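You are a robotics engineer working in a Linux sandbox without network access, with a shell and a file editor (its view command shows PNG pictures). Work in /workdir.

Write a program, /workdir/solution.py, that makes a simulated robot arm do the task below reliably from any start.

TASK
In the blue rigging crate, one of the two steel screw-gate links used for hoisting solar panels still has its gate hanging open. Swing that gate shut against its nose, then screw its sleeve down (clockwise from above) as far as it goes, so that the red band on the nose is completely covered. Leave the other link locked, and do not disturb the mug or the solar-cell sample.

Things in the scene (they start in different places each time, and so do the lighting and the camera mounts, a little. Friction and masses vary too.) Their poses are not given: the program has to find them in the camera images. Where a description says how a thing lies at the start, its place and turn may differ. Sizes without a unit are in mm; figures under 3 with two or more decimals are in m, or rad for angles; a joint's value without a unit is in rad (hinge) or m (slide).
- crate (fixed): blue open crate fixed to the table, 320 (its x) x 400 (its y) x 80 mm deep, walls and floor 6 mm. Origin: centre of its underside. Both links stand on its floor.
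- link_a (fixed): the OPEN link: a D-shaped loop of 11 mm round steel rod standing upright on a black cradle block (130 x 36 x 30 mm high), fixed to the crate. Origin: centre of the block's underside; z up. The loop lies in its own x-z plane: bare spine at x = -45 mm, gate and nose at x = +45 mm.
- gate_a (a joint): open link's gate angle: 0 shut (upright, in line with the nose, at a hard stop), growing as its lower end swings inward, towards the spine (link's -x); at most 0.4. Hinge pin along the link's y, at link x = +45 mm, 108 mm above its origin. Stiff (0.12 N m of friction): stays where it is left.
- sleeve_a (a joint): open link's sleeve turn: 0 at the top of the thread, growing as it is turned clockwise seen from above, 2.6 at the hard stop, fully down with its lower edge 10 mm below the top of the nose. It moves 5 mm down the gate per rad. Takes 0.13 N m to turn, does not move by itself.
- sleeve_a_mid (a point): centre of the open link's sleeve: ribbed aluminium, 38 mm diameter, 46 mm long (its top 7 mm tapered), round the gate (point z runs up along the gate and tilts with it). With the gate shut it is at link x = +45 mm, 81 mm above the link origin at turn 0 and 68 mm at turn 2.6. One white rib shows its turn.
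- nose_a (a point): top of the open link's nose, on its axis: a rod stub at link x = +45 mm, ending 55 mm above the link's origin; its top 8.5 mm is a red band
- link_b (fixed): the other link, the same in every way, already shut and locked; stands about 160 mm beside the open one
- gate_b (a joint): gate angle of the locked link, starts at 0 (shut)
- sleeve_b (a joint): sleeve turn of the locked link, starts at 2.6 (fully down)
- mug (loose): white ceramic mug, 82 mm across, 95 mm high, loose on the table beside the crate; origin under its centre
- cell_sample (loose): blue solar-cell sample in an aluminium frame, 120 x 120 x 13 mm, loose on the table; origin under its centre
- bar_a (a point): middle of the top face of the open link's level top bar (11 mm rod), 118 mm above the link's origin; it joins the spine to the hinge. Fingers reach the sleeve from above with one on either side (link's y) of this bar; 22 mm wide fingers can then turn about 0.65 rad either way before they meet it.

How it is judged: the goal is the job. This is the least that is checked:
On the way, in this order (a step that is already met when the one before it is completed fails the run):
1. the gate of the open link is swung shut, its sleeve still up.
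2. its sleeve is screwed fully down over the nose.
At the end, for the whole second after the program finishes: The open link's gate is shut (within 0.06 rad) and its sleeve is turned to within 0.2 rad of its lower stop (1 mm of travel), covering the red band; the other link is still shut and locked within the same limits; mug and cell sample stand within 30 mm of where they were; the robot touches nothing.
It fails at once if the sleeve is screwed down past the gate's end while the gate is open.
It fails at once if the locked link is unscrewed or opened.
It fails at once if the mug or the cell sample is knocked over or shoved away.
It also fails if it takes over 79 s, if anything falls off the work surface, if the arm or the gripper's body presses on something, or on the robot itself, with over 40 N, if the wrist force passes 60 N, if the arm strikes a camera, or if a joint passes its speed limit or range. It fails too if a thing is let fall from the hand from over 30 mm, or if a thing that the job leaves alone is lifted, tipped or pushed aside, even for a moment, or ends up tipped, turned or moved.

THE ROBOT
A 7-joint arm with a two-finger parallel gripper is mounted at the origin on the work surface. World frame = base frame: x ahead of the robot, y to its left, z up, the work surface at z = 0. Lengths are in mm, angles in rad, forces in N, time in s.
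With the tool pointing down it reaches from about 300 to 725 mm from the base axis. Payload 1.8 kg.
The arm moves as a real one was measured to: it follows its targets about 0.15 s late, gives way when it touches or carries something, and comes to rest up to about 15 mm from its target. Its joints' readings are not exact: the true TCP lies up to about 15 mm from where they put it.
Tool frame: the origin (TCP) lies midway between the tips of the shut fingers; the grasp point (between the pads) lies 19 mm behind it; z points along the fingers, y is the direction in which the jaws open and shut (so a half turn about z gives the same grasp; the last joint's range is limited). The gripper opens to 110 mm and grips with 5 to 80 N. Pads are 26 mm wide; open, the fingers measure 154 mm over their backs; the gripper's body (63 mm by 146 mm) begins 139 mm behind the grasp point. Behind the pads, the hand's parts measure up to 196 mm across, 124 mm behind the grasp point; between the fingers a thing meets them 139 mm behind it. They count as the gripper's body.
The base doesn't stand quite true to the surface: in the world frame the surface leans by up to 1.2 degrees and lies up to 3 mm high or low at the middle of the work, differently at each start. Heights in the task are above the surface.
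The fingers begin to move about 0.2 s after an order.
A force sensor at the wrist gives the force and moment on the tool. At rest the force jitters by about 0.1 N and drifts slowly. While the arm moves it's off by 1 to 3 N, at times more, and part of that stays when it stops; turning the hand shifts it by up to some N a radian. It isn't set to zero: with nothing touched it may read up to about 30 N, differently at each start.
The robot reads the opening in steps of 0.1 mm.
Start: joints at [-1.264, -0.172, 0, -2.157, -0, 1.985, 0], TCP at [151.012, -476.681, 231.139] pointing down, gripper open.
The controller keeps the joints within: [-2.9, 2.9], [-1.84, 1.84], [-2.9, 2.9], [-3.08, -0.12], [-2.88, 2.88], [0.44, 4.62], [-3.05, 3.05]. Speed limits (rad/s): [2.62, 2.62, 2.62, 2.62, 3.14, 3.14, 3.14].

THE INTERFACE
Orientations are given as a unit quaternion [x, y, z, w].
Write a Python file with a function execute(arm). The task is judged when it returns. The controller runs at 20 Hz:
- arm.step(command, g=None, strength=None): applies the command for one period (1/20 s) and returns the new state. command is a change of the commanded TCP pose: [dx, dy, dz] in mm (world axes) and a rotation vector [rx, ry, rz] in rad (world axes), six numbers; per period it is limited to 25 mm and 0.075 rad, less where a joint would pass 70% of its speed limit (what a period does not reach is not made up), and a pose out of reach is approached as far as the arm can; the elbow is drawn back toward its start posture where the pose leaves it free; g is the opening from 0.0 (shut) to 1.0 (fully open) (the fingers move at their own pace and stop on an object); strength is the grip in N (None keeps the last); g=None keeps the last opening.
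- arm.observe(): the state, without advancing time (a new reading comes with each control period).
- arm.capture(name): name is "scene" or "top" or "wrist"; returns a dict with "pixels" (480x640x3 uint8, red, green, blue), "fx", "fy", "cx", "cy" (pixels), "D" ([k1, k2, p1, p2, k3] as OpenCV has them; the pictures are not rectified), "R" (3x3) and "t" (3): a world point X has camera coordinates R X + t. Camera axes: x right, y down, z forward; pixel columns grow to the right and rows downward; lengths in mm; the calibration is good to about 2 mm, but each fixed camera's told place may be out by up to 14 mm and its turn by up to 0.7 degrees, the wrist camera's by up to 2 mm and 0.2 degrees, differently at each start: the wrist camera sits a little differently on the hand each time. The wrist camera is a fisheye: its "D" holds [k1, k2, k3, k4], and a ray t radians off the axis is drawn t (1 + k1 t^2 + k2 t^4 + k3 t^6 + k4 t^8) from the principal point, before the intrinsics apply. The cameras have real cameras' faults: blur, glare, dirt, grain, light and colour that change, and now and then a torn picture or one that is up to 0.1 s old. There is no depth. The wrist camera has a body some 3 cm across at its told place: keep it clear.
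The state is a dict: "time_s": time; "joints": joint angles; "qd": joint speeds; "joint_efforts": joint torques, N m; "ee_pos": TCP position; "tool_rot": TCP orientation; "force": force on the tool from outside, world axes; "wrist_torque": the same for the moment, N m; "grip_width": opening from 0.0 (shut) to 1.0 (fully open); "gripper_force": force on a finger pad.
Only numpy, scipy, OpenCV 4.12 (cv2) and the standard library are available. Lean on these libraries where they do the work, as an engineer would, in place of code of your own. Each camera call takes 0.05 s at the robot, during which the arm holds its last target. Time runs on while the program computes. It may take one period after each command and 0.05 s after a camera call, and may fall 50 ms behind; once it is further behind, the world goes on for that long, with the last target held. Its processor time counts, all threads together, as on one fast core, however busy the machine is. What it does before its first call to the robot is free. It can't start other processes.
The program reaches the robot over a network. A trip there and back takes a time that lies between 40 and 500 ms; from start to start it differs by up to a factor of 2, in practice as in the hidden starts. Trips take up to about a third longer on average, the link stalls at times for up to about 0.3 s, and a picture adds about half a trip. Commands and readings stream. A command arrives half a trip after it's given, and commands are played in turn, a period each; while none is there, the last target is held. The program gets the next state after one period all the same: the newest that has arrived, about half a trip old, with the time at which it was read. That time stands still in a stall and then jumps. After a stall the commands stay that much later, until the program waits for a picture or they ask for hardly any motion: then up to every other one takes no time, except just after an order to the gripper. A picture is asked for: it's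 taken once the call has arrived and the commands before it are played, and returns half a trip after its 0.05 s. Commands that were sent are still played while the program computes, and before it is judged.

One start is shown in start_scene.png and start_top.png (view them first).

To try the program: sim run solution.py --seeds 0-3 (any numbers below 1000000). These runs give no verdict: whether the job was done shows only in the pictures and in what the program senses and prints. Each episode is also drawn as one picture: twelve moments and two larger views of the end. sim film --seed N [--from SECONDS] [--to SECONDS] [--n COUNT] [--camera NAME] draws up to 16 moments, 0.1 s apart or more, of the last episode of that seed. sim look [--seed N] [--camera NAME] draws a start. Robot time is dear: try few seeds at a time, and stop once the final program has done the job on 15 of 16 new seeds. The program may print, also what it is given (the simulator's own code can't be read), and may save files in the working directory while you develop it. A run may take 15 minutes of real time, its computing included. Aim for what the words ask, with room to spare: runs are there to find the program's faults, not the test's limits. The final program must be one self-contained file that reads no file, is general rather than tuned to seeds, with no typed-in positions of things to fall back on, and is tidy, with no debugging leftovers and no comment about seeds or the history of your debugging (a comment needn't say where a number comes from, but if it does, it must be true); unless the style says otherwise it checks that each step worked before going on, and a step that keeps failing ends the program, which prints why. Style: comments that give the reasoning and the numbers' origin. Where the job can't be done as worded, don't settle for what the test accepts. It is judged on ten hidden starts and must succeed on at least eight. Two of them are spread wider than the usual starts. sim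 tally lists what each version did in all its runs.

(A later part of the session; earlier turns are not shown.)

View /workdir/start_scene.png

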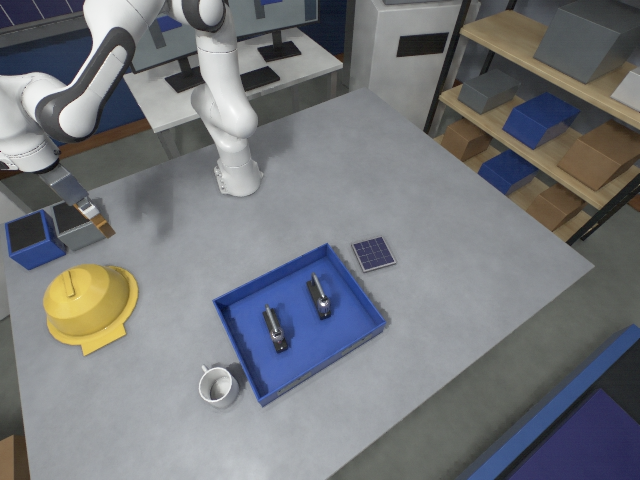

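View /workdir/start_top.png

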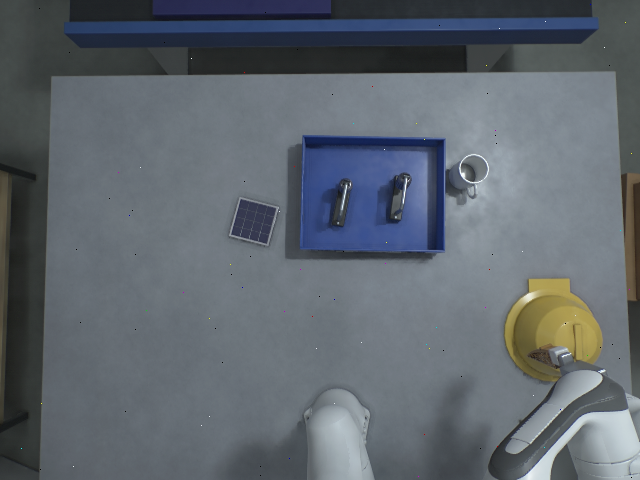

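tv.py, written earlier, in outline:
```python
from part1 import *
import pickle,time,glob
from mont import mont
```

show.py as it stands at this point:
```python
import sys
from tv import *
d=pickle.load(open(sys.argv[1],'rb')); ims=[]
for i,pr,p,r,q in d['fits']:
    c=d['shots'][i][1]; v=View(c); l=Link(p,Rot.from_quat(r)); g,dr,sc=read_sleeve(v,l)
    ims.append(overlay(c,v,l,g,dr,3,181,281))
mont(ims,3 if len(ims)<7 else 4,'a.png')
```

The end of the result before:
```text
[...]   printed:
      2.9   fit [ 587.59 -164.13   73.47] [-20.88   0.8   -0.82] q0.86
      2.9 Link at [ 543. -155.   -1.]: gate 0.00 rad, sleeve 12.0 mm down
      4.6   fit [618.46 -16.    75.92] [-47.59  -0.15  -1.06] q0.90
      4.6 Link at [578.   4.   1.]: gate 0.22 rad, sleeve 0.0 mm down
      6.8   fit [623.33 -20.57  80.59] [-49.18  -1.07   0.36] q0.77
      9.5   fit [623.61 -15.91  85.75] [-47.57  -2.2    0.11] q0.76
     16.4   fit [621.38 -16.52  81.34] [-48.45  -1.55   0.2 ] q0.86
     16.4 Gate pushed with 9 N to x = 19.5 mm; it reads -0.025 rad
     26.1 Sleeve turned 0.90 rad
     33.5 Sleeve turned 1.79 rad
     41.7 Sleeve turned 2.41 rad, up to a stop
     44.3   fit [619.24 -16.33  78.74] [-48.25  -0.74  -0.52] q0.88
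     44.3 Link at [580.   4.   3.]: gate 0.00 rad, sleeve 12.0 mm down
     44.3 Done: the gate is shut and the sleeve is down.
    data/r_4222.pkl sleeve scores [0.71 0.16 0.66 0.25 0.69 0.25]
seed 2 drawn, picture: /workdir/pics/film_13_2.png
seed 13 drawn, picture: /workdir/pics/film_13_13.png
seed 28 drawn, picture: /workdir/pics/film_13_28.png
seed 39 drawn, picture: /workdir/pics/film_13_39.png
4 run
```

```bash
cd /workdir; cat > st.py <<'E'
import sys
from tv import *
for f in sys.argv[1:]:
    d=pickle.load(open(f,'rb')); _,_,p,r,_=d['fits'][-2]; l=Link(p,Rot.from_quat(r)); L=d['log']
    h=np.array([np.arctan2(*((l.rot.inv()*Rot.from_quat(s['tool_rot'])).apply(X)[1::-1])) for s in L])
    tq=np.array([-s['wrist_torque']@Rot.from_quat(s['tool_rot']).apply(Z) for s in L]); F=l.rot.inv().apply([s['force'] for s in L]); P=l.to_local(np.array([s['ee_pos'] for s in L]))
    g=np.array([s['gripper_force']>20 for s in L]); e=np.flatnonzero(np.diff(g.astype(int))).reshape(-1,2)
    print(f)
    for k,(a,b) in enumerate(e):
        print('  t%.1f-%.1f w%.1f'%(L[a]['time_s'],L[b]['time_s'],L[a+4]['grip_width']*110),'pre',P[a-4].round(1),'mid',P[(a+b)//2].round(1),'h %.2f..%.2f'%(h[a+4],h[b]))
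        hs=np.arange(.45,-.5,-.1); idx=[a+np.argmax(h[a:b]<x) for x in hs if (h[a:b]<x).any()]
        print('     tq',(tq[idx]-tq[a-4]).round(2), ('Fx',(F[idx,0]-F[a-4,0]).round(0)) if k==0 else '')
E
python3 st.py data/r_6968.pkl data/r_3853.pkl data/r_7038.pkl data/r_4222.pkl; python3 show.py data/r_7038.pkl
```

View /workdir/a.png

View /workdir/pics/film_13_28.png

```text
data/r_6968.pkl
  t20.7-26.3 w35.1 pre [45.7  1.6 61. ] mid [46.6  1.  58.9] h 0.50..-0.47
     tq [0.15 0.18 0.24 0.23 0.28 0.34 0.44 0.45 0.54 0.58] ('Fx', array([-6., -6., -7., -7., -6., -6., -7., -6., -7., -6.]))
  t31.3-35.0 w35.2 pre [46.3 -0.7 55.2] mid [44.8  1.  52.8] h 0.51..-0.47
     tq [0.14 0.15 0.19 0.21 0.26 0.31 0.38 0.42 0.48 0.55] 
  t39.3-41.2 w35.2 pre [47.8  0.4 50.5] mid [47.1  1.2 50.2] h 0.51..-0.06
     tq [0.14 0.15 0.35 0.8  0.84 0.89] 
data/r_3853.pkl
  t20.8-26.4 w35.1 pre [46.3 -0.2 59.9] mid [46.5 -0.4 57.4] h 0.50..-0.47
     tq [0.17 0.17 0.17 0.19 0.18 0.2  0.21 0.2  0.2  0.19] ('Fx', array([-6., -7., -7., -6., -6., -6., -6., -5., -5., -6.]))
  t30.4-33.5 w35.2 pre [44.2 -2.2 55.6] mid [43.7 -0.7 54. ] h 0.51..-0.46
     tq [0.14 0.15 0.15 0.16 0.16 0.18 0.18 0.17 0.16 0.14] 
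  t39.0-41.1 w35.1 pre [48.5 -0.7 50.9] mid [47.6  0.3 50. ] h 0.51..-0.22
     tq [0.15 0.15 0.16 0.16 0.22 0.8  0.91] 
data/r_7038.pkl
  t20.5-26.1 w35.1 pre [44.6  0.9 59.9] mid [46.4 -2.4 57.7] h 0.47..-0.49
     tq [ 0.14  0.13  0.12  0.09  0.07  0.05  0.01  0.01 -0.02 -0.07] ('Fx', array([-5., -4., -5., -5., -5., -5., -6., -6., -6., -6.]))
  t29.1-32.0 w35.3 pre [46.5  1.4 55.3] mid [46.5 -1.8 53.5] h 0.50..-0.46
     tq [ 0.12  0.11  0.09  0.06  0.03  0.01 -0.02 -0.06 -0.08 -0.11] 
  t36.7-38.4 w35.2 pre [45.9 -2.8 49.4] mid [45.1 -1.2 48.9] h 0.50..0.04
     tq [0.12 0.12 0.47 0.73] 
data/r_4222.pkl
  t20.3-25.9 w35.0 pre [47.3  2.3 60.6] mid [47.9  0.8 58. ] h 0.52..-0.45
     tq [ 0.11  0.09  0.08  0.07  0.04 -0.01 -0.04 -0.09 -0.13 -0.19] ('Fx', array([-7., -6., -7., -7., -6., -6., -6., -7., -7., -3.]))
  t30.2-33.2 w35.3 pre [45.  -3.1 55.5] mid [43.   0.8 53.7] h 0.52..-0.45
     tq [ 0.11  0.11  0.07  0.05  0.01 -0.03 -0.06 -0.1  -0.15 -0.21] 
  t39.3-41.5 w35.0 pre [45.9  0.9 50.6] mid [45.5  1.4 49.5] h 0.50..-0.28
     tq [0.13 0.1  0.08 0.06 0.01 0.04 0.65 0.58]
```

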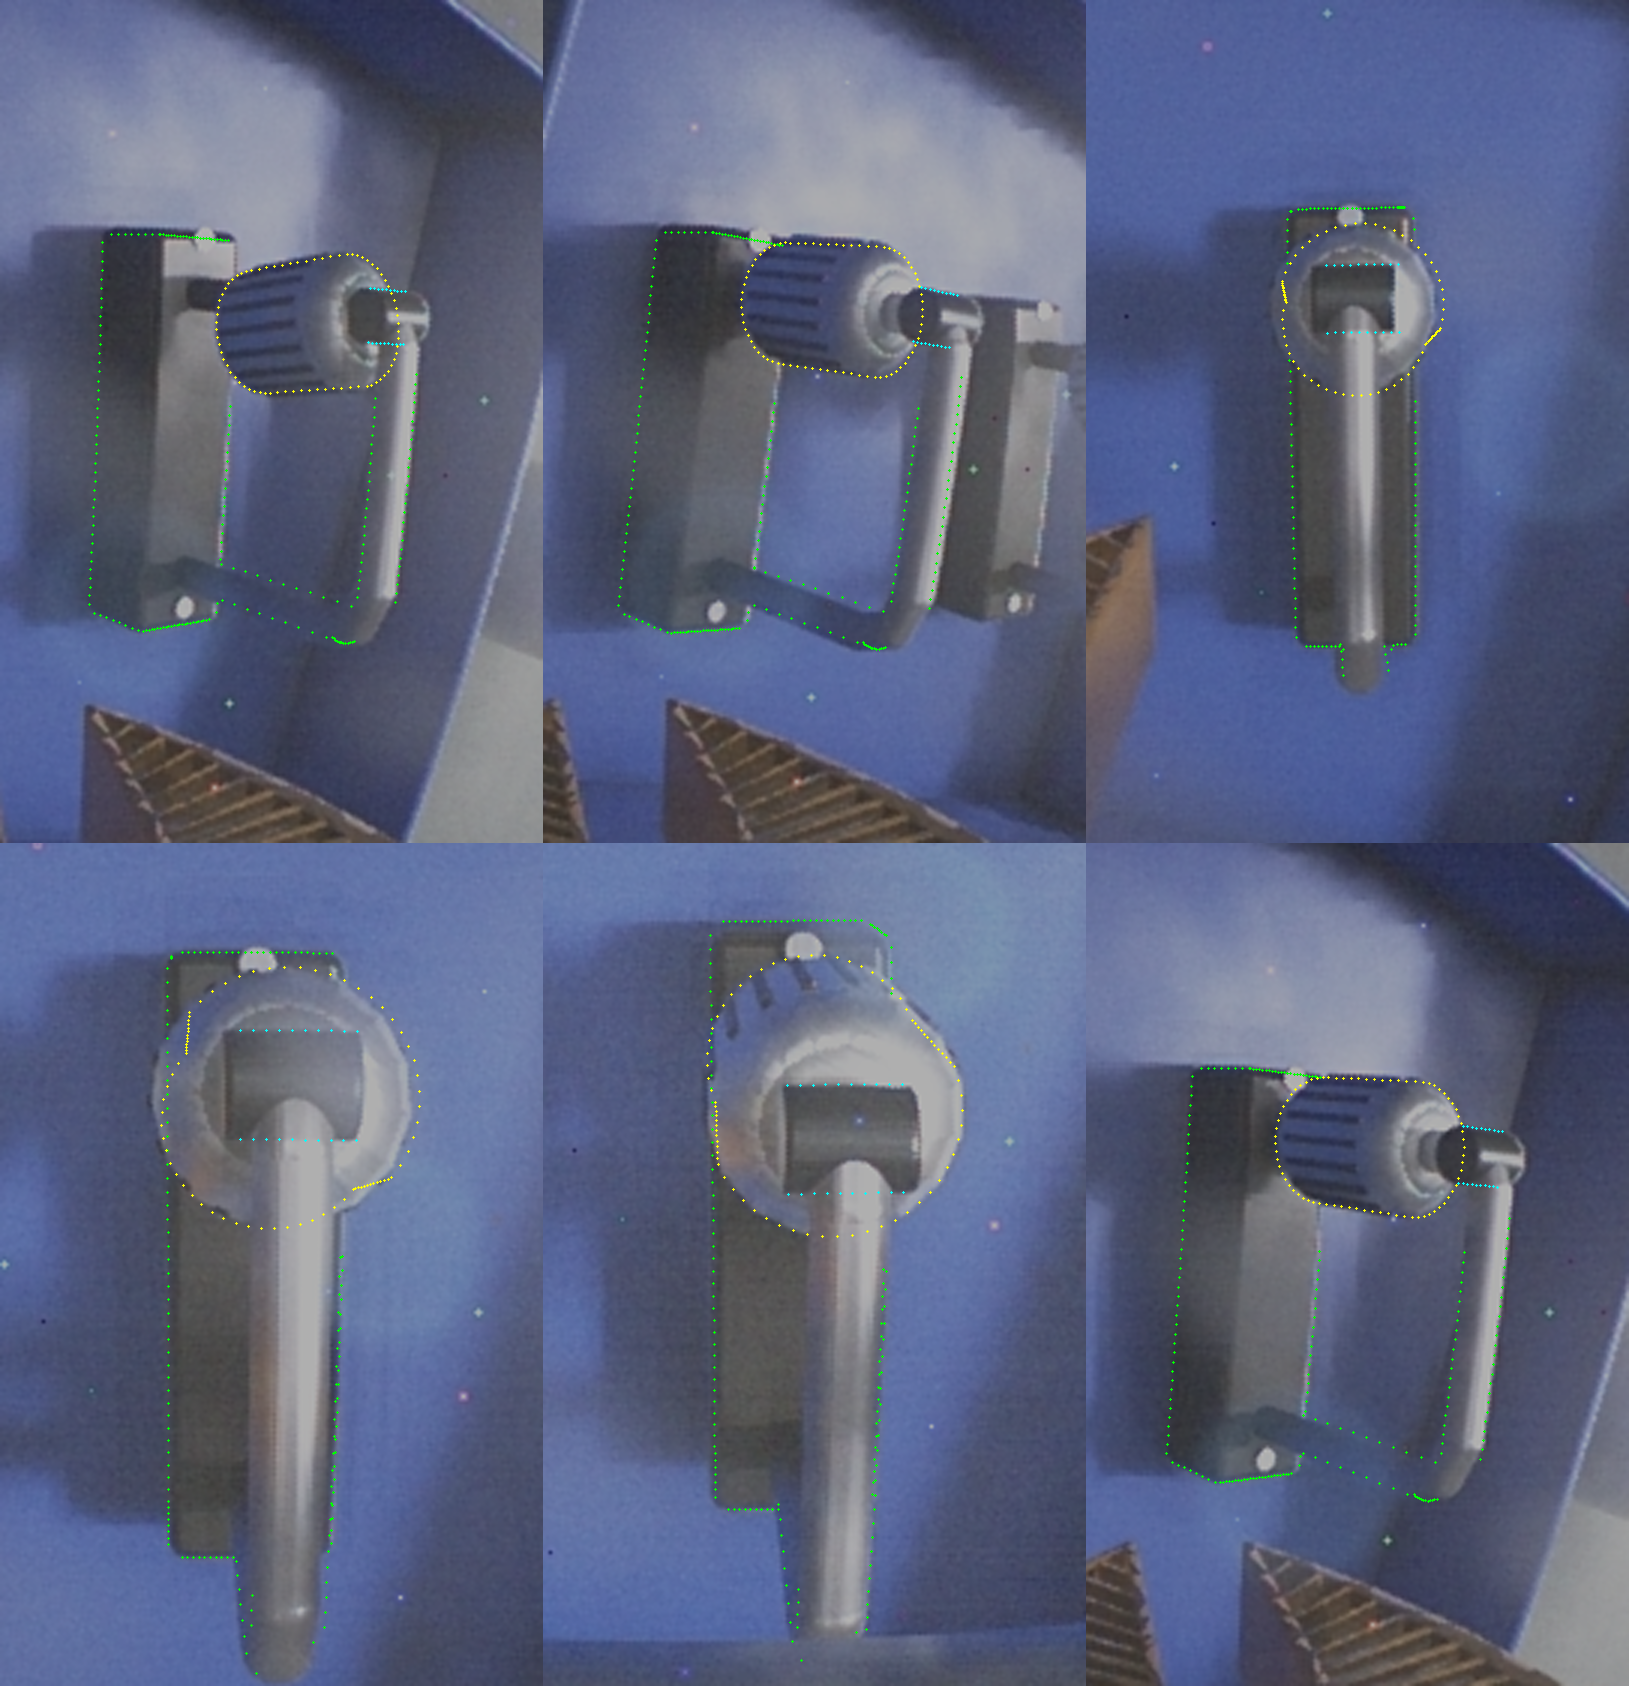

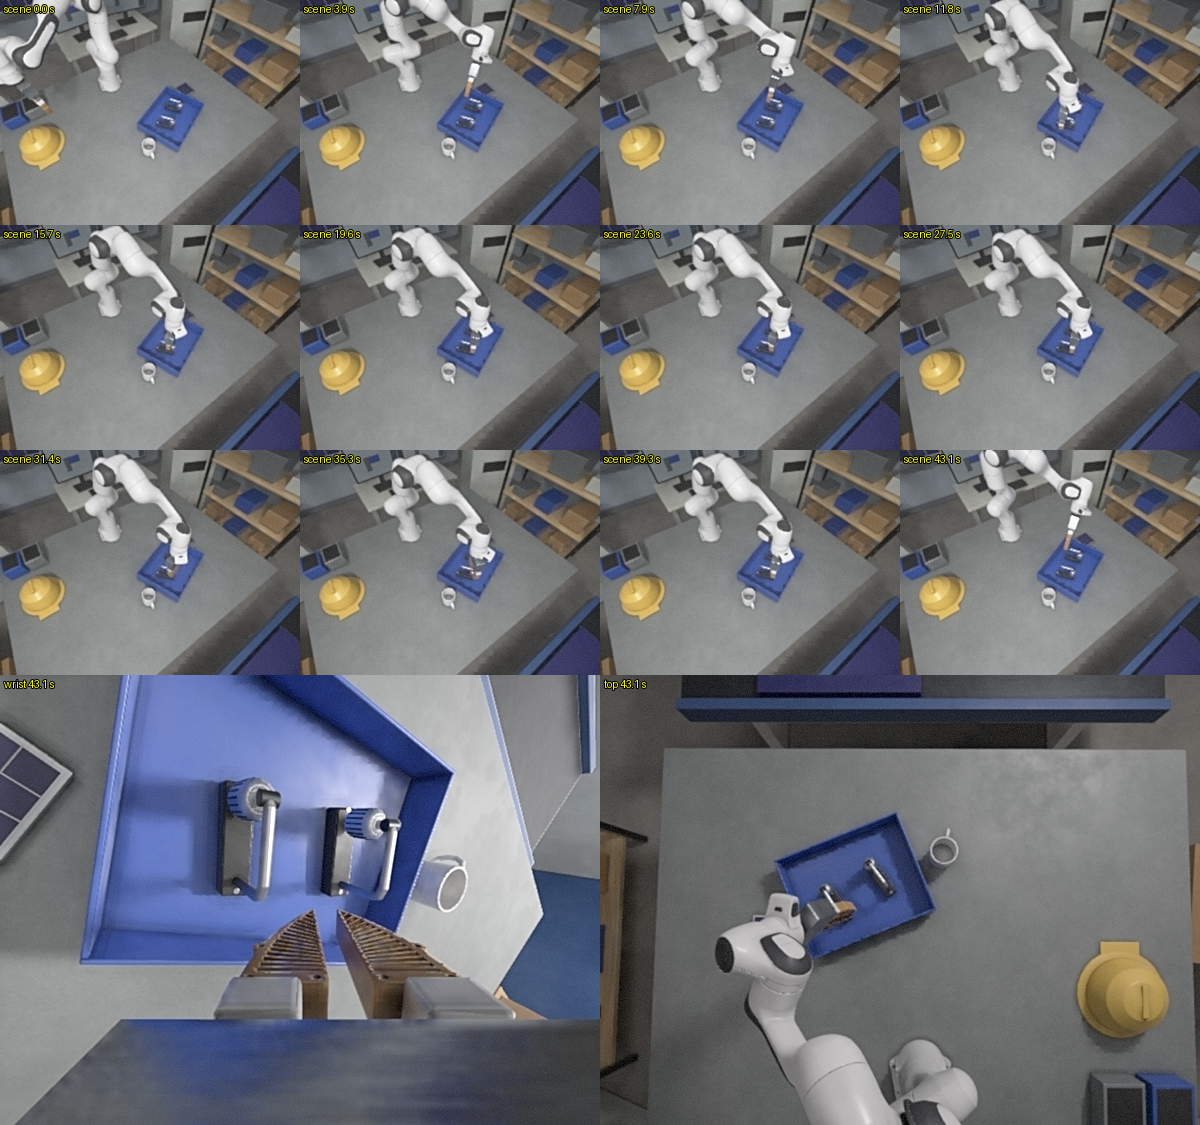

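```bash
cd /workdir; cat > rb.py <<'E'
from tv import *
cv2.setNumThreads(1)
from multiprocessing import Pool
def job(f):
    rng=np.random.default_rng(0); d=pickle.load(open(f,'rb')); out=[f]
    for i,pr,p,r,q in d['fits']:
        v=View(d['shots'][i][1]); l=Link(p,Rot.from_quat(r)); side=abs(l.to_local(v.eye)[1])>100; E=[];Q=[];S=[]
        for k in range(8):
            a=28 if side else 5
            g=Link(l.pos+rng.uniform(-1,1,3)*[a,a,9 if side else 5],Rot.from_rotvec([*rng.uniform(-.015,.015,2),0])*Rot.from_euler('z',l.rot.as_euler('ZYX')[0]+rng.uniform(-1,1)*(.18 if side else .03)))
            m,qq=refine_link(v,search_link(v,g,*((56,.24) if side else (14,.04))))
            E.append(l.to_local(m.to_world(np.array([45,0,75.])))-[45,0,75]); Q.append(qq)
            S.append(read_sleeve(v,m) if side else (read_gate(v,m),0,0))
        bad=refine_link(v,search_link(v,l.moved([0,-70*np.sign(l.to_local(v.eye)[1]),0] if not side else [150,0,0]),14,.04))[1]
        S=np.array(S); out.append(f'  {"side" if side else "down"} err {np.abs(E).max(0).round(1)} q {min(Q):.2f}-{max(Q):.2f} off-target q {bad:.2f} S {S.min(0).round(2)} {S.max(0).round(2)}')
    return '\n'.join(out)
with Pool(4) as P: print('\n'.join(P.map(job,sorted(glob.glob('data/r_*')))))
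top=pickle.load(open('data/p1_528_-37.pkl','rb'))['top']
for s in range(10,40):
    L=sight_links(View(dict(top,pixels=cv2.imread(f'looks/{s}.png')[...,::-1].copy()))); print(s,round(np.linalg.norm(L[0].pos-L[1].pos)),end='; ')
for f in sorted(glob.glob('data/r_*')):
    d=pickle.load(open(f,'rb'))
    print([(np.round(np.linalg.norm(pr[0]-p)),round(Rot.from_quat(pr[1]).as_euler('ZYX')[0]-Rot.from_quat(r).as_euler('ZYX')[0],2)) for i,pr,p,r,q in d['fits'][:2]])
E
OMP_NUM_THREADS=1 python3 rb.py
```

```text
data/r_3853.pkl
  side err [0.1 2.  3.2] q 0.70-0.76 off-target q 0.00 S [0.26 0.   0.66] [0.27 0.   0.67]
  side err [0.1 2.1 2.7] q 0.69-0.71 off-target q 0.00 S [ 0.  11.5  0.7] [ 0.   12.5   0.73]
  down err [0.  0.3 1.2] q 0.84-0.86 off-target q 0.00 S [0.07 0.   0.  ] [0.07 0.   0.  ]
  down err [1.2 0.3 3.2] q 0.75-0.82 off-target q 0.00 S [0.08 0.   0.  ] [0.09 0.   0.  ]
  down err [0.2 0.2 0.9] q 0.81-0.83 off-target q 0.00 S [-0.03  0.    0.  ] [-0.03  0.    0.  ]
  side err [0.1 1.1 1.5] q 0.71-0.75 off-target q 0.00 S [ 0.   11.5   0.71] [ 0.   12.5   0.71]
data/r_4222.pkl
  side err [0.2 1.1 1.8] q 0.86-0.87 off-target q 0.00 S [ 0.   11.5   0.69] [ 0.   12.    0.71]
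  side err [0.2 0.6 1. ] q 0.89-0.90 off-target q 0.00 S [0.22 0.   0.66] [0.22 0.   0.66]
  down err [0.1 0.1 0.9] q 0.77-0.79 off-target q 0.14 S [0.04 0.   0.  ] [0.04 0.   0.  ]
  down err [2.3 0.3 3.4] q 0.66-0.76 off-target q 0.13 S [0.07 0.   0.  ] [0.1 0.  0. ]
  down err [2.3 0.3 2.7] q 0.78-0.87 off-target q 0.00 S [-0.03  0.    0.  ] [0.01 0.   0.  ]
  side err [0.2 1.7 2.4] q 0.87-0.91 off-target q 0.00 S [ 0.   12.    0.66] [ 0.  13.5  0.7]
data/r_5934.pkl
  side err [0.1 2.4 3.4] q 0.74-0.83 off-target q 0.00 S [ 0.   12.5   0.57] [ 0.   13.5   0.61]
  side err [0.1 1.5 2.1] q 0.75-0.89 off-target q 0.00 S [0.24 0.   0.48] [0.27 0.   0.66]
  down err [0.1 0.2 1.1] q 0.86-0.88 off-target q 0.00 S [0.05 0.   0.  ] [0.05 0.   0.  ]
  down err [3.1 0.5 6.3] q 0.64-0.74 off-target q 0.14 S [0.07 0.   0.  ] [0.12 0.   0.  ]
  down err [0.8 2.2 4.7] q 0.54-0.59 off-target q 0.00 S [-0.03  0.    0.  ] [-0.02  0.    0.  ]
  side err [0.2 0.9 1.3] q 0.90-0.93 off-target q 0.00 S [ 0.   12.5   0.63] [ 0.   13.    0.63]
data/r_6862.pkl
  side err [0.1 1.6 2.1] q 0.81-0.84 off-target q 0.00 S [ 0.   13.5   0.71] [ 0.   15.    0.72]
  side err [0.1 0.9 1.2] q 0.77-0.79 off-target q 0.00 S [0.21 0.   0.62] [0.22 0.   0.63]
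  down err [1.7 0.3 3.8] q 0.77-0.85 off-target q 0.00 S [0.06 0.   0.  ] [0.08 0.   0.  ]
  down err [2.6 0.5 5.7] q 0.74-0.84 off-target q 0.20 S [0.07 0.   0.  ] [0.11 0.   0.  ]
  down err [2.5 2.7 3. ] q 0.66-0.83 off-target q 0.20 S [-0.03  0.    0.  ] [0.01 0.   0.  ]
  side err [0.2 0.6 0.8] q 0.79-0.83 off-target q 0.00 S [ 0.   14.    0.68] [ 0.   14.5   0.69]
data/r_6968.pkl
  side err [ 1.2 21.6 22. ] q 0.56-0.66 off-target q 0.00 S [0.24 0.   0.44] [0.31 0.   0.75]
  side err [ 0.8 10.5  3.4] q 0.30-0.51 off-target q 0.19 S [0.   6.   0.41] [ 0.  15.   0.8]
  down err [0.  0.1 1.1] q 0.85-0.86 off-target q 0.16 S [0.06 0.   0.  ] [0.07 0.   0.  ]
  down err [1.5 0.4 3. ] q 0.62-0.71 off-target q 0.14 S [0.08 0.   0.  ] [0.1 0.  0. ]
  down err [0.2 2.  0.8] q 0.65-0.84 off-target q 0.00 S [-0.04  0.    0.  ] [-0.04  0.    0.  ]
  side err [ 0.2 18.1 18.3] q 0.48-0.62 off-target q 0.00 S [0.   9.   0.32] [ 0.  15.   0.7]
data/r_7038.pkl
  side err [0.2 1.6 1.4] q 0.69-0.73 off-target q 0.12 S [0.16 0.   0.59] [0.17 0.   0.6 ]
  side err [0.1 2.1 1.7] q 0.61-0.65 off-target q 0.13 S [ 0.   10.    0.46] [ 0.   10.5   0.54]
  down err [0.2 1.1 0.6] q 0.92-0.98 off-target q 0.12 S [0.06 0.   0.  ] [0.06 0.   0.  ]
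  down err [0.1 2.1 0.2] q 0.64-0.87 off-target q 0.12 S [0.05 0.   0.  ] [0.05 0.   0.  ]
  down err [2.4 3.6 5.5] q 0.43-0.76 off-target q 0.09 S [-0.03  0.    0.  ] [0.04 0.   0.  ]
  side err [0.3 4.5 4.4] q 0.70-0.73 off-target q 0.10 S [ 0.  11.5  0.6] [ 0.   12.    0.67]
data/r_7808.pkl
  side err [0.2 0.8 0.8] q 0.93-0.95 off-target q 0.00 S [0.24 0.   0.62] [0.25 0.   0.63]
  side err [0.1 1.2 1. ] q 0.88-0.94 off-target q 0.00 S [ 0.   13.    0.73] [ 0.   13.5   0.74]
  down err [0.1 0.3 1. ] q 0.90-0.95 off-target q 0.00 S [0.08 0.   0.  ] [0.08 0.   0.  ]
  down err [0.1 0.  0.3] q 0.86-0.88 off-target q 0.09 S [0.07 0.   0.  ] [0.07 0.   0.  ]
  down err [2.5 0.3 3.2] q 0.78-0.84 off-target q 0.11 S [-0.06  0.    0.  ] [-0.04  0.    0.  ]
  side err [0.3 0.9 0.9] q 0.92-0.94 off-target q 0.00 S [ 0.   13.    0.63] [ 0.   13.5   0.65]
10 147; 11 165; 12 156; 13 156; 14 160; 15 145; 16 153; 17 166; 18 162; 19 155; 20 152; 21 163; 22 166; 23 160; 24 156; 25 156; 26 155; 27 152; 28 152; 29 157; 30 156; 31 153; 32 162; 33 161; 34 153; 35 152; 36 161; 37 157; 38 153; 39 155; [(np.float64(13.0), np.float64(-0.05)), (np.float64(8.0), np.float64(-0.01))]
[(np.float64(11.0), np.float64(-0.36)), (np.float64(9.0), np.float64(0.11))]
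[(np.float64(27.0), np.float64(-0.03)), (np.float64(13.0), np.float64(-0.13))]
[(np.float64(15.0), np.float64(-0.02)), (np.float64(26.0), np.float64(0.01))]
[(np.float64(13.0), np.float64(-0.02)), (np.float64(6.0), np.float64(-0.01))]
[(np.float64(35.0), np.float64(-0.02)), (np.float64(30.0), np.float64(0.06))]
[(np.float64(35.0), np.float64(-0.04)), (np.float64(27.0), np.float64(-0.02))]
```

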